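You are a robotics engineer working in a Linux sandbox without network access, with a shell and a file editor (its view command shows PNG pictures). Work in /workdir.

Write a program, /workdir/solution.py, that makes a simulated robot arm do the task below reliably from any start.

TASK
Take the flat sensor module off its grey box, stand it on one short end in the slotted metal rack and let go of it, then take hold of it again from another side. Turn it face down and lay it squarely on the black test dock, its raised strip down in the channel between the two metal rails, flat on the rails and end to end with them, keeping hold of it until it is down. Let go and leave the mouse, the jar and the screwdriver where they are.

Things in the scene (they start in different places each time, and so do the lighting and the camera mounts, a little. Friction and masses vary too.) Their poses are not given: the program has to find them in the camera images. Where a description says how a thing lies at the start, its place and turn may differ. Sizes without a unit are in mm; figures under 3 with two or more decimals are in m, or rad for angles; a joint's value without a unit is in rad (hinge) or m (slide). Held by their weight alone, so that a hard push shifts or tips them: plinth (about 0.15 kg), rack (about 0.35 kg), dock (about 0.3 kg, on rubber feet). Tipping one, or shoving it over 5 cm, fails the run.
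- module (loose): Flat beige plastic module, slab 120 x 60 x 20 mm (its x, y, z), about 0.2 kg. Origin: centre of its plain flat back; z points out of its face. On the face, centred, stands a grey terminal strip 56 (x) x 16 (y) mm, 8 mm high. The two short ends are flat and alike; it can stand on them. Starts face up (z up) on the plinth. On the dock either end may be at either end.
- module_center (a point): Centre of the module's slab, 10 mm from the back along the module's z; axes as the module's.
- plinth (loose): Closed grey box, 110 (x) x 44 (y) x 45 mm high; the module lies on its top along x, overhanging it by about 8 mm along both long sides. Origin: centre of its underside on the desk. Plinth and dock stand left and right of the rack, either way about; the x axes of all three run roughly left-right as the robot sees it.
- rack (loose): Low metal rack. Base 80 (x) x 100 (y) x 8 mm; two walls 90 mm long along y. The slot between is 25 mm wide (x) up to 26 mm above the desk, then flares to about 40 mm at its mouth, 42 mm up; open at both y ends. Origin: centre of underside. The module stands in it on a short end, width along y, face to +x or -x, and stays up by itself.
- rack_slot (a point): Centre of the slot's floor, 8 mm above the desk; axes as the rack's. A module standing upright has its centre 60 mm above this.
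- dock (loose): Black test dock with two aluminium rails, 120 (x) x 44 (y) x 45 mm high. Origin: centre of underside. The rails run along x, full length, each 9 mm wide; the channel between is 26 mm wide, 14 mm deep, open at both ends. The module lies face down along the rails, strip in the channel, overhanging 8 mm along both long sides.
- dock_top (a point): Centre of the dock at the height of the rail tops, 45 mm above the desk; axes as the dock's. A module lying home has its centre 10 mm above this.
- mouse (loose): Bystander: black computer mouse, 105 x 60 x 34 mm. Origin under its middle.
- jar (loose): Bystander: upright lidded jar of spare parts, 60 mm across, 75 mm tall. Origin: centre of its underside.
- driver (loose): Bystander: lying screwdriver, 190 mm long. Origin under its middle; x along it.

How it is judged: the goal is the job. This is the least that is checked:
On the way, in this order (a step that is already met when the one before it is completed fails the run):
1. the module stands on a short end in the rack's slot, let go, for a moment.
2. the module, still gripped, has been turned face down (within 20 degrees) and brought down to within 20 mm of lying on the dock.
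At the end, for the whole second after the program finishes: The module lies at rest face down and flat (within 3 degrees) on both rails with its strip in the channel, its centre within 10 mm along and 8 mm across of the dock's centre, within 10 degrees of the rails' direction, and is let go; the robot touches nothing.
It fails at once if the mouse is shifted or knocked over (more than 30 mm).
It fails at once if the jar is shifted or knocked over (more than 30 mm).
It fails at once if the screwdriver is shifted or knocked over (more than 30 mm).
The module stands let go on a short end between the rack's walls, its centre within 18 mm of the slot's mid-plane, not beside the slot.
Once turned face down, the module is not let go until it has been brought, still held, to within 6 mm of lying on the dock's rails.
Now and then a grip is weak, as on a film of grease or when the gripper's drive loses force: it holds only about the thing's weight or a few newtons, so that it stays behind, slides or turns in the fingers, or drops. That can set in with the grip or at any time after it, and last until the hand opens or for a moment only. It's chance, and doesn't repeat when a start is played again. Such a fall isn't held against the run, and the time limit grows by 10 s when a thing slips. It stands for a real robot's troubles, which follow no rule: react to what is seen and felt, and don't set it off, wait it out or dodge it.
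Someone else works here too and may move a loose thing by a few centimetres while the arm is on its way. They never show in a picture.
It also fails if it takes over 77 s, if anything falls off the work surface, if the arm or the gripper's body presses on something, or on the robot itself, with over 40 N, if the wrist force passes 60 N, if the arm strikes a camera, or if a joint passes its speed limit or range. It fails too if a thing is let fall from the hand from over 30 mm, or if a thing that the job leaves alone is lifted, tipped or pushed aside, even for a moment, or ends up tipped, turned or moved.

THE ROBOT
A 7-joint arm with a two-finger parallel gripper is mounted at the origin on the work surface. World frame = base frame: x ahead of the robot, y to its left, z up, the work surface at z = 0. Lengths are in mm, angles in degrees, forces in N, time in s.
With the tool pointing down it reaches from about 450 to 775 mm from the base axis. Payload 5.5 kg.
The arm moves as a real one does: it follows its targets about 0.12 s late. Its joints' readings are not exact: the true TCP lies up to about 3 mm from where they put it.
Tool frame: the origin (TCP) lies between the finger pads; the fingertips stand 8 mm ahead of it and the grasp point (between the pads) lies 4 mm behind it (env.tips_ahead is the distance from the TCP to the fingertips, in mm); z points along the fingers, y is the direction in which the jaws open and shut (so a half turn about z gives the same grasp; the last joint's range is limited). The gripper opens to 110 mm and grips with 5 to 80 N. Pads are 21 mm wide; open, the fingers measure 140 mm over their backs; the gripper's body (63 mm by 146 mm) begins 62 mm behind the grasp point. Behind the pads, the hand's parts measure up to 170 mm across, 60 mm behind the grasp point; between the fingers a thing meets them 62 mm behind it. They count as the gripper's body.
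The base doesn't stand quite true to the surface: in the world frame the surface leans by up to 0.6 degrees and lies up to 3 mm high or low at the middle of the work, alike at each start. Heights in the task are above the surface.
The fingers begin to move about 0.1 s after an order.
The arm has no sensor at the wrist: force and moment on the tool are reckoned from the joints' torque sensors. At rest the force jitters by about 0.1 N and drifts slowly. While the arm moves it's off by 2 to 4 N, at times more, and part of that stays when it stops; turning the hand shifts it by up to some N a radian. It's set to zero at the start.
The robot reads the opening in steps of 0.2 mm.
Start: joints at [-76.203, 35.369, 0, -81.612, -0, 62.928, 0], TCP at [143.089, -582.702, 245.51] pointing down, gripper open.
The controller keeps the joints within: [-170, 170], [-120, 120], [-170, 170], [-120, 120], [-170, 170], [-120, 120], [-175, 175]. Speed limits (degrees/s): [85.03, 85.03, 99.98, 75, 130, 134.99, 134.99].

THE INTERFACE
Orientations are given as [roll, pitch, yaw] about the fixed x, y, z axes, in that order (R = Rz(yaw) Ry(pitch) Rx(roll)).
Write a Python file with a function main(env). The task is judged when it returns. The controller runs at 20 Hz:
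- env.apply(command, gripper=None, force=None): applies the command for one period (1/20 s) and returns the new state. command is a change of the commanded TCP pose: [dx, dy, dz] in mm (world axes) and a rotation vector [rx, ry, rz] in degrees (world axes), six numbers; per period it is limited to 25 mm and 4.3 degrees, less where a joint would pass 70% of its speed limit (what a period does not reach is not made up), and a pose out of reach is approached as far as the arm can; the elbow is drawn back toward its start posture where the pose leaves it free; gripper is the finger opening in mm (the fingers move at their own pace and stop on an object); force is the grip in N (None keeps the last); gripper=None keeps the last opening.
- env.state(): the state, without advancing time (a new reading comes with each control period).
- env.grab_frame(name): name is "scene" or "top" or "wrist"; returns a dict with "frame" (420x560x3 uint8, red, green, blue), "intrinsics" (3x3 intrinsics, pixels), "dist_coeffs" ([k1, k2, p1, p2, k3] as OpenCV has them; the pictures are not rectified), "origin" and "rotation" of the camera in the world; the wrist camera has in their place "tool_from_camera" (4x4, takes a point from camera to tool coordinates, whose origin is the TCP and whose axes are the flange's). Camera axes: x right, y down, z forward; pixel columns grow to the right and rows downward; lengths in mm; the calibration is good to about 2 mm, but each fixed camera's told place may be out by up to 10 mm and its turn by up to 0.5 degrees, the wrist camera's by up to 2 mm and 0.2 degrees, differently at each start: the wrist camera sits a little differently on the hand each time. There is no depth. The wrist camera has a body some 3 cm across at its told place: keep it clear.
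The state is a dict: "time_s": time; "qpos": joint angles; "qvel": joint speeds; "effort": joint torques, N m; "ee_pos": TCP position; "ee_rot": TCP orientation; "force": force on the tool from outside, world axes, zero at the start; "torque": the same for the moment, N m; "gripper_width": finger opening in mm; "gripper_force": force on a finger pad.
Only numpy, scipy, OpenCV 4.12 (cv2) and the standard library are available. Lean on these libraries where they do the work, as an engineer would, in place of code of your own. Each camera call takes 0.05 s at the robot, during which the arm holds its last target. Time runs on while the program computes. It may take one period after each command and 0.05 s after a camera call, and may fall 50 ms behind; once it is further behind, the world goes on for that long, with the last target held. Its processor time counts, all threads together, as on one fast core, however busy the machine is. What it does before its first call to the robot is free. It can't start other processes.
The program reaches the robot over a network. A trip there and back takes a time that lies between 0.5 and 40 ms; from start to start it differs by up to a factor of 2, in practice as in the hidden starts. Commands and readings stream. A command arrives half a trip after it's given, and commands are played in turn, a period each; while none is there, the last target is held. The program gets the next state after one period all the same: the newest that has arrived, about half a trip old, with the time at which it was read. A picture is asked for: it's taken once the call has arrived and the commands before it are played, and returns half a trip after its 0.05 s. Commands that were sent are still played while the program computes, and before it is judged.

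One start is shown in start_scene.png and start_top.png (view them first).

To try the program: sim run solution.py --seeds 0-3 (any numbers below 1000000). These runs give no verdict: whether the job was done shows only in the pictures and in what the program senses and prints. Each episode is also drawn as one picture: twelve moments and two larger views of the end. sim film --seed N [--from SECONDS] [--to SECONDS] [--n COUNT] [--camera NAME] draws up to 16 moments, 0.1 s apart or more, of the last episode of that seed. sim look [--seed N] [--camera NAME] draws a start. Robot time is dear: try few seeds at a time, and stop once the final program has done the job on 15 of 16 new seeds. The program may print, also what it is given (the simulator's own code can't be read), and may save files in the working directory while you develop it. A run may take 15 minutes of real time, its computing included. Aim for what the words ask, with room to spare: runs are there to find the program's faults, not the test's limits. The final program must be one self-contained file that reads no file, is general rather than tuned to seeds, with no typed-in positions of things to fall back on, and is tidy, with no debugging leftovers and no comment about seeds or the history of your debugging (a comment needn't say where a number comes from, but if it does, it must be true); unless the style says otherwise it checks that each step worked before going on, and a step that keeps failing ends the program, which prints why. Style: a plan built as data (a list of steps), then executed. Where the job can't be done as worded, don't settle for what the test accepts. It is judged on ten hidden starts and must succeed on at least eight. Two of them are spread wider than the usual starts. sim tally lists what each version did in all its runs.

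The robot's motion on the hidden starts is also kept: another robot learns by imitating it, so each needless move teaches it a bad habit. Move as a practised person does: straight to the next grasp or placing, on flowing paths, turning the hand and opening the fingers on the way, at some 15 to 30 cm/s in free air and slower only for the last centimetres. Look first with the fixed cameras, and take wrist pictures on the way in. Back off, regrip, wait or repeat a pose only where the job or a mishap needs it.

View /workdir/start_scene.png

View /workdir/start_top.png

```bash
cd /workdir; ls -la; sim --help; sim run --help; sim look --help; sim film --help; nproc; python3 -c "import cv2, scipy, numpy; print(cv2.__version__, scipy.__version__, numpy.__version__)"
```

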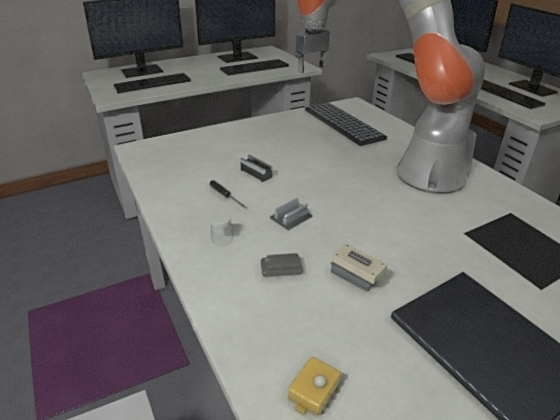

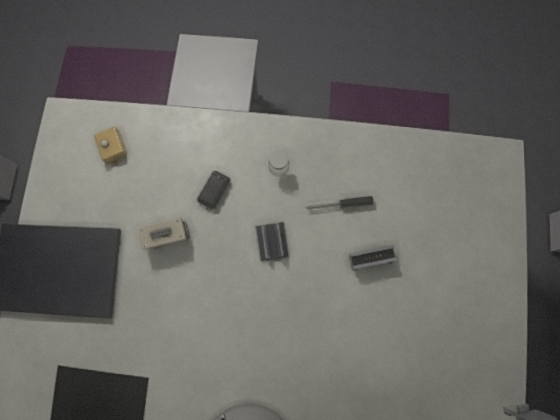

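```text
total 588
drwxr-xr-x  3 agent agent   4096 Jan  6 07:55 .
drwxr-xr-x 23 root  root    4096 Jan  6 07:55 ..
drwxr-xr-x  2 agent agent   4096 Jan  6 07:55 pics
-rw-r--r--  1 agent agent 321802 Jan  1  1970 start_scene.png
-rw-r--r--  1 agent agent 265837 Jan  1  1970 start_top.png
usage: sim [-h] {run,look,film,tally} ...

positional arguments:
  {run,look,film,tally}

options:
  -h, --help            show this help message and exit
usage: sim run [-h] [--seeds SEEDS] [--film] program

positional arguments:
  program

options:
  -h, --help     show this help message and exit
  --seeds SEEDS
  --film
usage: sim look [-h] [--seed SEED] [--camera CAMERA]

options:
  -h, --help       show this help message and exit
  --seed SEED
  --camera CAMERA
usage: sim film [-h] [--seed SEED] [--from START] [--to STOP] [--n N]
                [--camera CAMERA]

options:
  -h, --help       show this help message and exit
  --seed SEED
  --from START
  --to STOP
  --n N
  --camera CAMERA
4
4.12.0 1.16.1 2.3.5
```

```bash
cd /workdir; for s in 0 1 2 3 4 5; do sim look --seed $s; done; sim look --seed 0 --camera wrist; ls pics; sim tally
```

```text
picture: /workdir/pics/look_1.png
picture: /workdir/pics/look_2.png
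picture: /workdir/pics/look_3.png
picture: /workdir/pics/look_4.png
picture: /workdir/pics/look_5.png
picture: /workdir/pics/look_6.png
picture: /workdir/pics/look_7.png
look_1.png
look_2.png
look_3.png
look_4.png
look_5.png
look_6.png
look_7.png
no runs yet
```

View /workdir/pics/look_1.png

View /workdir/pics/look_2.png

View /workdir/pics/look_7.png

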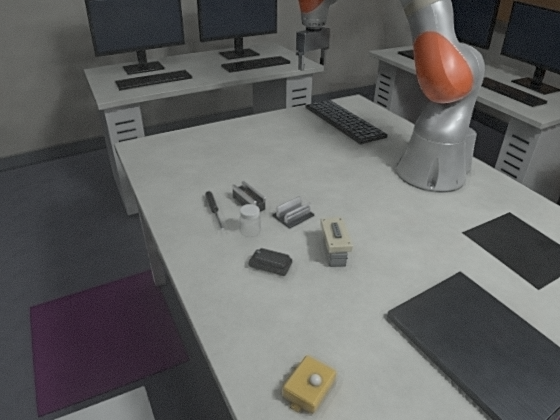

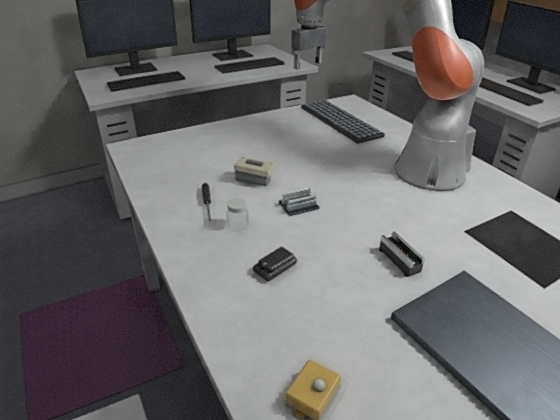

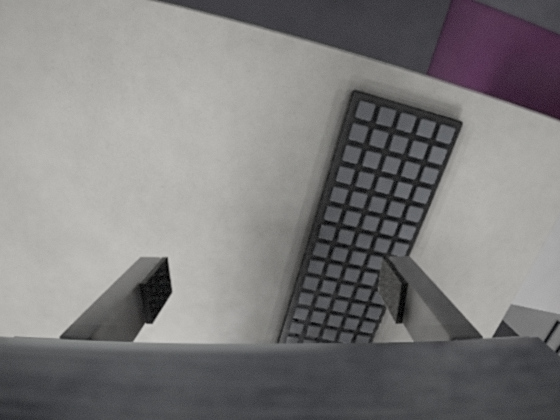

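```bash
cd /workdir; mkdir -p dev data; cat > dev/probe.py <<'E'
import numpy as np, pickle, time, os
def main(env):
    np.set_printoptions(precision=3, suppress=True)
    s=env.state(); print(s); print(env.tips_ahead, [a for a in dir(env) if not a.startswith('_')])
    d={}
    for n in ('scene','top','wrist'):
        f=env.grab_frame(n); d[n]=f
        print(n,{k:v for k,v in f.items() if k!='frame'})
    d['state']=s
    k=len(os.listdir('/workdir/data'))
    pickle.dump(d,open('/workdir/data/probe_%d.pkl'%k,'wb'))
E
sim run dev/probe.py --seeds 0; ls data pics
for s in 0 1 2 3 4 5 6 7 8 9 10 11; do sim look --seed $s --camera top; done
```

```text
seed 0: ran (1.46 s)
  peaks (forces smoothed over 0.04 s; joint_speed as a share of its limit): {'wrist_N': 0.03, 'joint_speed': 0.0}
  printed:
    {'time_s': 0.0, 'qpos': array([-76.204,  35.369,   0.001, -81.612,  -0.   ,  62.927,   0.001]), 'qvel': array([-0.04 , -0.025, -0.035, -0.004,  0.019,  0.067,  0.009]), 'effort': array([ -0.078, -60.502,  -0.536,  24.543,  -0.641,   0.042,   0.023]), 'ee_pos': array([ 143.092, -582.706,  245.513]), 'ee_rot': array([180.   ,   0.092, 103.796]), 'force': array([0., 0., 0.]), 'torque': array([-0.003, -0.002, -0.004]), 'gripper_force': 0.0, 'gripper_width': 110.594}
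    8.0 ['Unreachable', 'apply', 'grab_frame', 'state', 'tips_ahead']
    scene {'intrinsics': array([[422.22 ,   0.   , 271.985],
           [  0.   , 422.22 , 202.871],
           [  0.   ,   0.   ,   1.   ]]), 'dist_coeffs': array([-0.103,  0.   ,  0.   ,  0.   ,  0.   ]), 'origin': array([1067.12 ,  866.449,  745.234]), 'rotation': array([-124.571,   -0.286,  152.617])}
    top {'intrinsics': array([[428.523,   0.   , 280.001],
           [  0.   , 428.523, 213.373],
           [  0.   ,   0.   ,   1.   ]]), 'dist_coeffs': array([-0.102,  0.   ,  0.   ,  0.   ,  0.   ]), 'origin': array([ 393.41 ,  -27.826, 1182.75 ]), 'rotation': array([-168.398,   -0.286,  -91.673])}
    wrist {'intrinsics': array([[295.448,   0.   , 283.628],
           [  0.   , 295.448, 211.257],
           [  0.   ,   0.   ,   1.   ]]), 'dist_coeffs': array([-0.056,  0.   ,  0.   ,  0.   ,  0.   ]), 'tool_from_camera': array([[  -0.   ,    0.955,    0.296,  -75.013],
           [  -1.   ,   -0.   ,    0.   ,   -4.118],
           [   0.001,   -0.296,    0.955, -130.084],
           [   0.   ,    0.   ,    0.   ,    1.   ]])}
1 run
data:
probe_0.pkl

pics:
look_1.png
look_2.png
look_3.png
look_4.png
look_5.png
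look_6.png
look_7.png
picture: /workdir/pics/look_8.png
picture: /workdir/pics/look_9.png
picture: /workdir/pics/look_10.png
picture: /workdir/pics/look_11.png
picture: /workdir/pics/look_12.png
picture: /workdir/pics/look_13.png
picture: /workdir/pics/look_14.png
picture: /workdir/pics/look_15.png
picture: /workdir/pics/look_16.png
picture: /workdir/pics/look_17.png
picture: /workdir/pics/look_18.png
picture: /workdir/pics/look_19.png
```

```bash
cd /workdir; python3 -c "
import cv2,numpy as np
ims=[cv2.imread('pics/look_%d.png'%i)[100:340,60:480] for i in range(8,20)]
im=np.vstack([np.hstack(ims[i*3:i*3+3]) for i in range(4)])
cv2.imwrite('dev/m.png',cv2.resize(im,None,fx=1.4,fy=1.4,interpolation=cv2.INTER_CUBIC))
import pickle
d=pickle.load(open('data/probe_0.pkl','rb'))
a=cv2.resize(d['top']['frame'][140:300,130:430,::-1],None,fx=5,fy=5,interpolation=cv2.INTER_CUBIC)
b=cv2.resize(d['scene']['frame'][150:310,130:430,::-1],None,fx=5,fy=5,interpolation=cv2.INTER_CUBIC)
cv2.imwrite('dev/z.png',np.vstack([a,b]))
"
```

View /workdir/dev/m.png

View /workdir/dev/z.png

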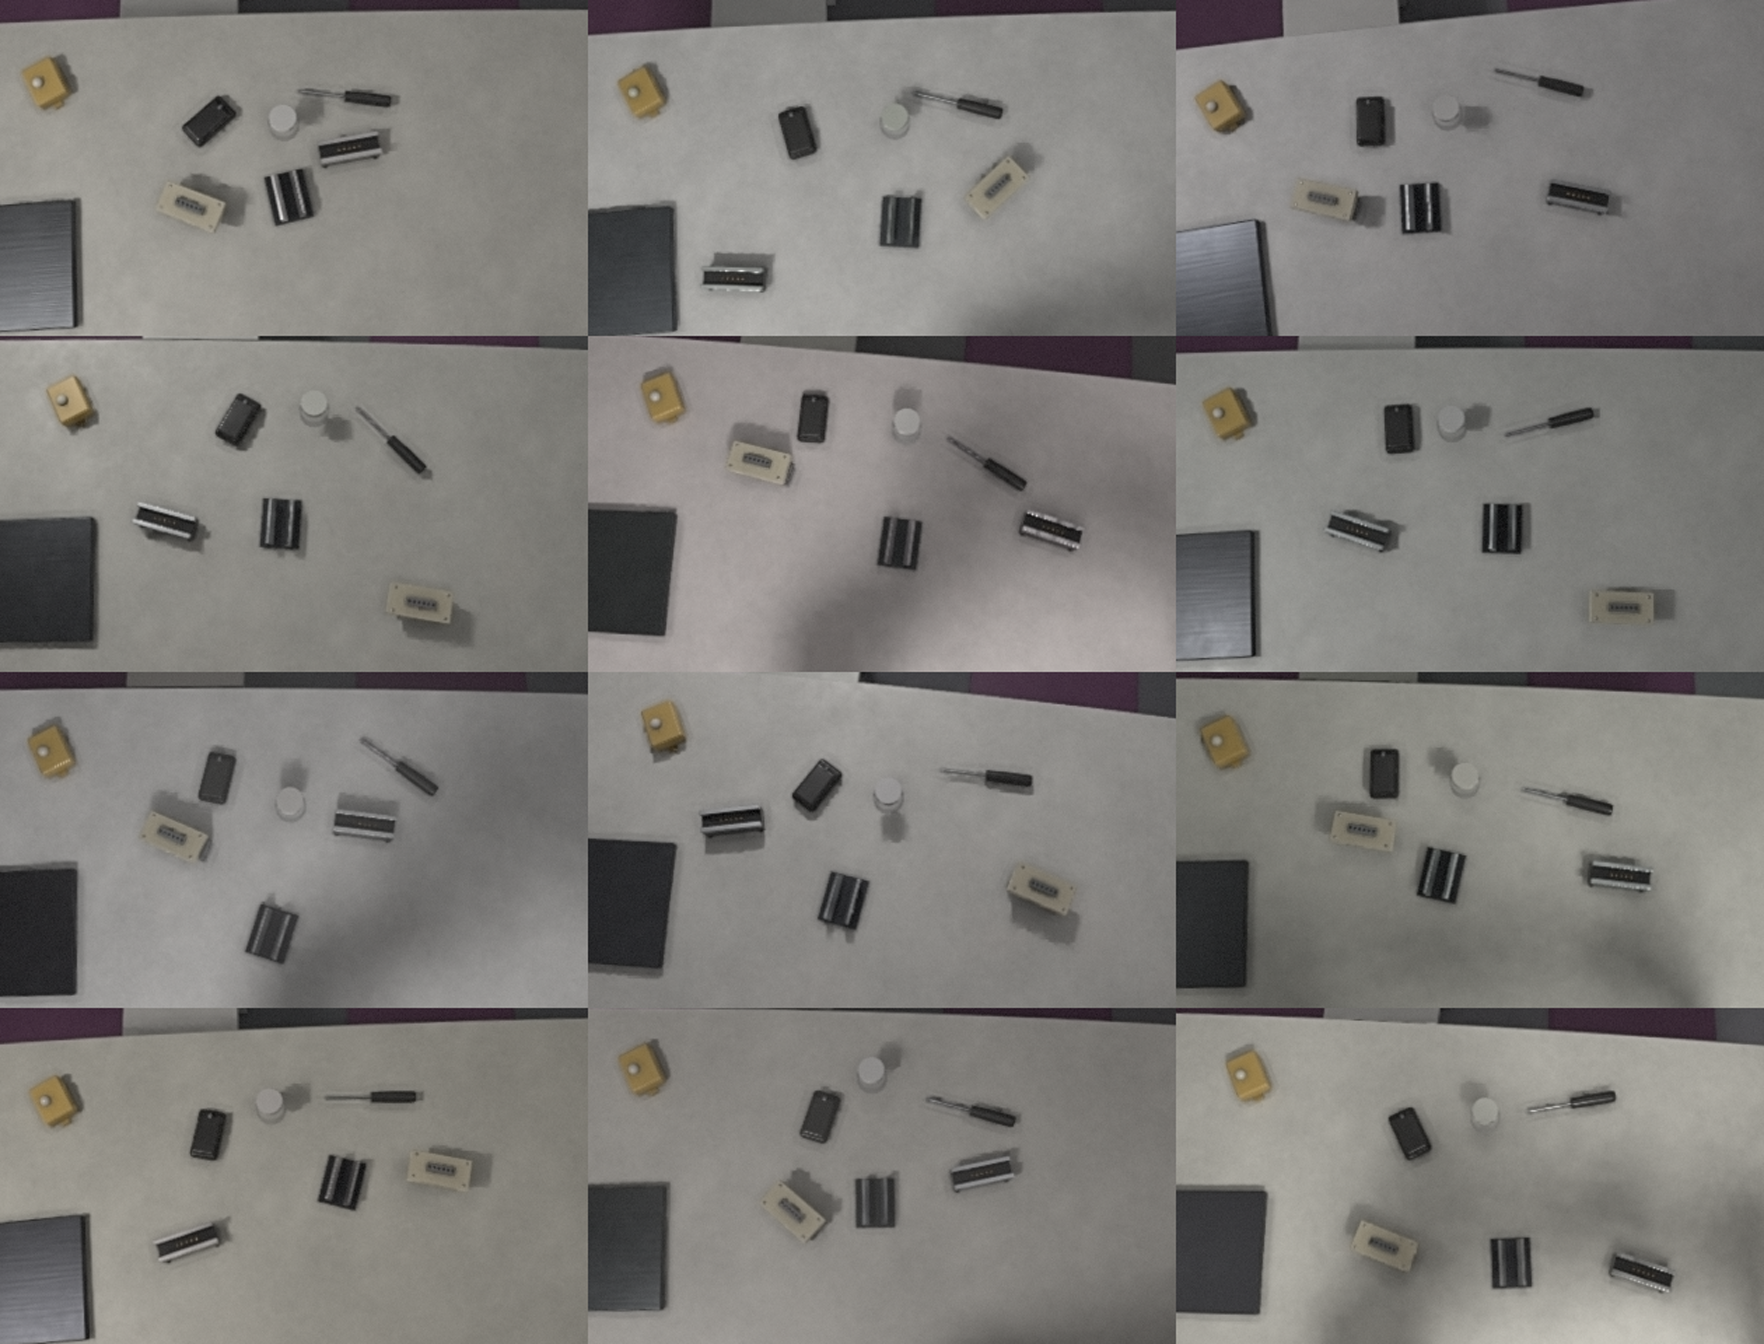

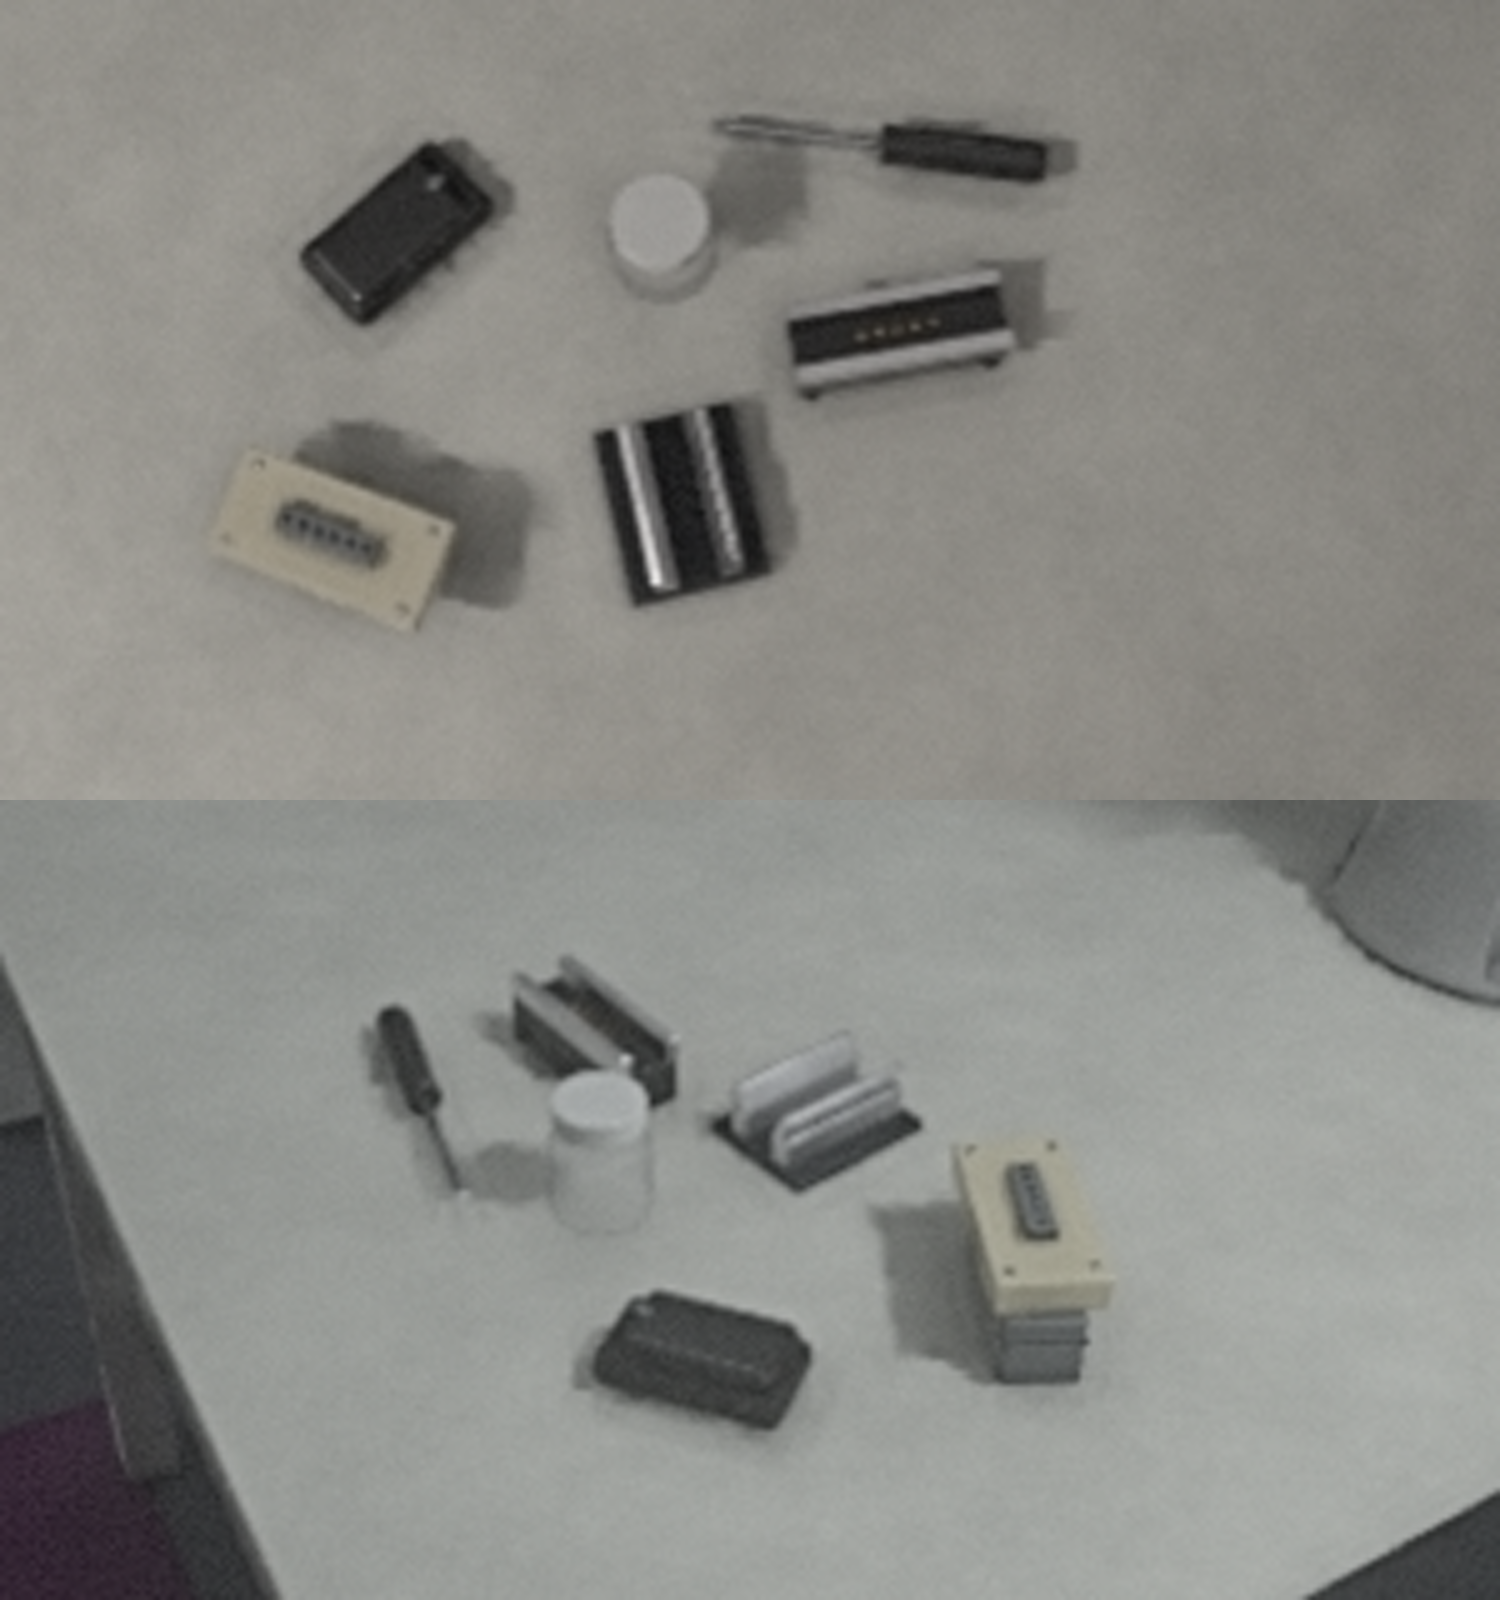

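```bash
cd /workdir; cat > dev/probe2.py <<'E'
import numpy as np, pickle, time, os, cv2
from scipy.spatial.transform import Rotation as Ro, Slerp
def E(r): return Ro.from_euler('xyz',r,degrees=True)
def main(env):
    log=[];fr=[]
    top=env.grab_frame('top'); sc=env.grab_frame('scene')
    def back(u,v,z):
        n=cv2.undistortPoints(np.array([[[u,v]]],float),top['intrinsics'],top['dist_coeffs'])[0,0]
        d=E(top['rotation']).apply([*n,1]); return top['origin']+d*(z-top['origin'][2])/d[2]
    def yaw(a,b,z):
        d=back(*b,z)-back(*a,z); return np.arctan2(d[1],d[0])
    P=lambda x,y:(130+x/5,140+y/5)
    M=back(*P(332,538),65); R=back(*P(683,503),8); D=back(*P(900,330),45)
    ym=yaw(P(248,450),P(456,520),65); yr=yaw(P(595,433),P(730,403),8); yd=yaw(P(797,378),P(1012,338),45)
    print(M,R,D,np.degrees([ym,yr,yd]))
    s=env.state(); cur=[s['ee_pos'].copy(),E(s['ee_rot'])]
    def tool(y,t):
        d=np.array([np.cos(y),np.sin(y),0]);u=np.array([0,0,1.]);t=np.radians(t)
        z=-(d*np.sin(t)+u*np.cos(t)); x=d*np.cos(t)-u*np.sin(t)
        return Ro.from_matrix(np.c_[x,np.cross(z,x),z])
    def step(p,r,g=None):
        s=env.apply(np.r_[p-cur[0],np.degrees((r*cur[1].inv()).as_rotvec())],gripper=g);cur[:]=p,r
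        log.append((p,r.as_matrix(),s))
    def pic(tag):
        a=env.state();f=env.grab_frame('wrist');fr.append((tag,f,a,env.state(),len(log)))
    def go(p,r,T,tag,g=None,mid=()):
        p0,r0=cur;n=int(T*20);sl=Slerp([0,1],Ro.concatenate([r0,r]))
        for i in range(1,n+1):
            u=(1-np.cos(np.pi*i/n))/2;step(p0+(p-p0)*u,sl(u),g)
            if i in mid: pic(tag+'_m')
        for i in range(8): step(p,r)
        pic(tag)
    Z=np.array([0,0,1.])
    r=tool(ym,40);z=r.as_matrix()[:,2]
    go(M-z*140,r,4.5,'mod_far')
    go(M-z*100+Z*0+np.array([50,0,0]),r,.8,'mod_side',mid=(8,))
    go(M-z*60,r,.8,'mod_near',mid=(6,10))
    go(M-z*10,r,.8,'mod_at',g=100)
    go(M-z*120,r,.8,'mod_out')
    r=tool(yr,-50)
    go(R+Z*200,r,2.4,'rack_far',g=60)
    go(R+Z*125,r,.8,'rack_near',mid=(8,))
    go(R+Z*75,r,.8,'rack_at',g=85)
    go(R+Z*120,tool(yr,50),2.6,'rack_other')
    r=tool(yd,-40)
    go(D+Z*150,r,2.4,'dock_far')
    go(D+Z*60,r,.8,'dock_near')
    pickle.dump(dict(log=log,fr=fr,top=top,scene=sc,guess=(M,R,D,ym,yr,yd)),open('/workdir/data/p2.pkl','wb'))
E
sim run dev/probe2.py --seeds 0
python3 -c "
import pickle,numpy as np,cv2
d=pickle.load(open('data/p2.pkl','rb'))
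ims=[]
for t,f,a,b,n in d['fr']:
    print(t,a['time_s'],b['time_s'],d['log'][min(n,len(d['log'])-1)][2]['time_s'],(b['ee_pos']-d['log'][n-1][0]).round(2),b['force'].round(1),b['qpos'].round(0),b['gripper_width'])
    if not t.endswith('_m'): ims.append(f['frame'][...,::-1])
    elif len(ims)==1: bl=f['frame'][...,::-1]
ims.append(bl)
cv2.imwrite('dev/m.png',np.vstack([np.hstack(ims[i*3:i*3+3]) for i in range(4)]))
"
```

View /workdir/dev/m.png

```text
seed 0: ran (24.08 s)
  peaks (forces smoothed over 0.04 s; joint_speed as a share of its limit): {'wrist_N': 2.12, 'joint_speed': 0.65}
  printed:
    [537.00259637 182.27989184  65.        ] [558.58802059  -1.47621167   8.        ] [ 644.9186848  -122.57100787   45.        ] [-109.9870742   -78.86944156  -80.89279897]
seed 0 drawn, picture: /workdir/pics/film_2_0.png
1 run
mod_far 5.0 5.0583 5.1083 [ 20.36 -25.38   8.23] [ -7.4 -10.6  -4.7] [ -45.   43.   45. -108.   18.   34.  -95.] 110.594
mod_side_m 5.4583 5.5083 5.5583 [ 14.09 -28.09  11.62] [-4.7 -9.9 -6.3] [ -41.   45.   42. -104.   18.   34.  -95.] 110.594
mod_side 6.3083 6.3583 6.4083 [ 20.36 -25.35   8.25] [-6.4 -9.7 -5. ] [-34.  49.  38. -99.  20.  34. -95.] 110.594
mod_near_m 6.6583 6.7083 6.7583 [ 24.13 -27.61  10.98] [-6.2 -8.6 -5.5] [ -34.   48.   37. -100.   21.   32.  -97.] 110.594
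mod_near_m 6.9083 6.9583 7.0083 [ 24.85 -27.97  11.51] [ -8.2 -10.1  -5.2] [ -34.   49.   38. -103.   22.   29.  -98.] 110.594
mod_near 7.6583 7.7167 7.7667 [ 20.36 -25.39   8.23] [ -4.7 -10.9  -5. ] [ -34.   49.   38. -106.   24.   26. -100.] 110.594
mod_at 8.9167 8.9667 9.0167 [ 20.36 -25.39   8.23] [ -6.6 -10.4  -4.2] [ -29.   55.   37. -104.   25.   21. -101.] 99.94600000000001
mod_out 10.1667 10.2167 10.2667 [ 20.36 -25.39   8.22] [ -6.3 -10.6  -3.5] [ -38.   42.   38. -108.   27.   33. -102.] 99.94600000000001
rack_far 13.0167 13.0667 13.1167 [ 20.35 -25.39   8.22] [ -3.  -10.6   4.7] [ 31.  44. -17. -91. -44.  63. -56.] 60.016
rack_near_m 13.4667 13.525 13.575 [ 20.41 -25.35  15.36] [ -4.3 -10.7   3.3] [ 31.  47. -18. -91. -44.  60. -54.] 60.016
rack_near 14.325 14.375 14.425 [ 20.35 -25.39   8.22] [ -4.9 -10.9   5.7] [ 33.  52. -20. -91. -43.  56. -52.] 60.016
rack_at 15.575 15.625 15.675 [ 20.36 -25.39   8.23] [ -4.1 -12.6   5.5] [ 34.  58. -22. -90. -41.  53. -50.] 84.94200000000001
rack_other 18.625 18.675 18.725 [ 20.36 -25.37   8.23] [ -3.8 -12.   -5.8] [ -34.   61.   24.  -71.   21.   77. -128.] 84.94200000000001
dock_far 21.475 21.525 21.575 [ 20.36 -25.39   8.22] [ -4.5 -11.3   4.6] [ 16.  50. -21. -76. -31.  55. -79.] 84.94200000000001
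dock_near 22.725 22.7833 22.725 [ 20.36 -25.39   8.23] [ -3.4 -11.9   4.4] [ 16.  58. -22. -77. -30.  49. -74.] 84.94200000000001
```

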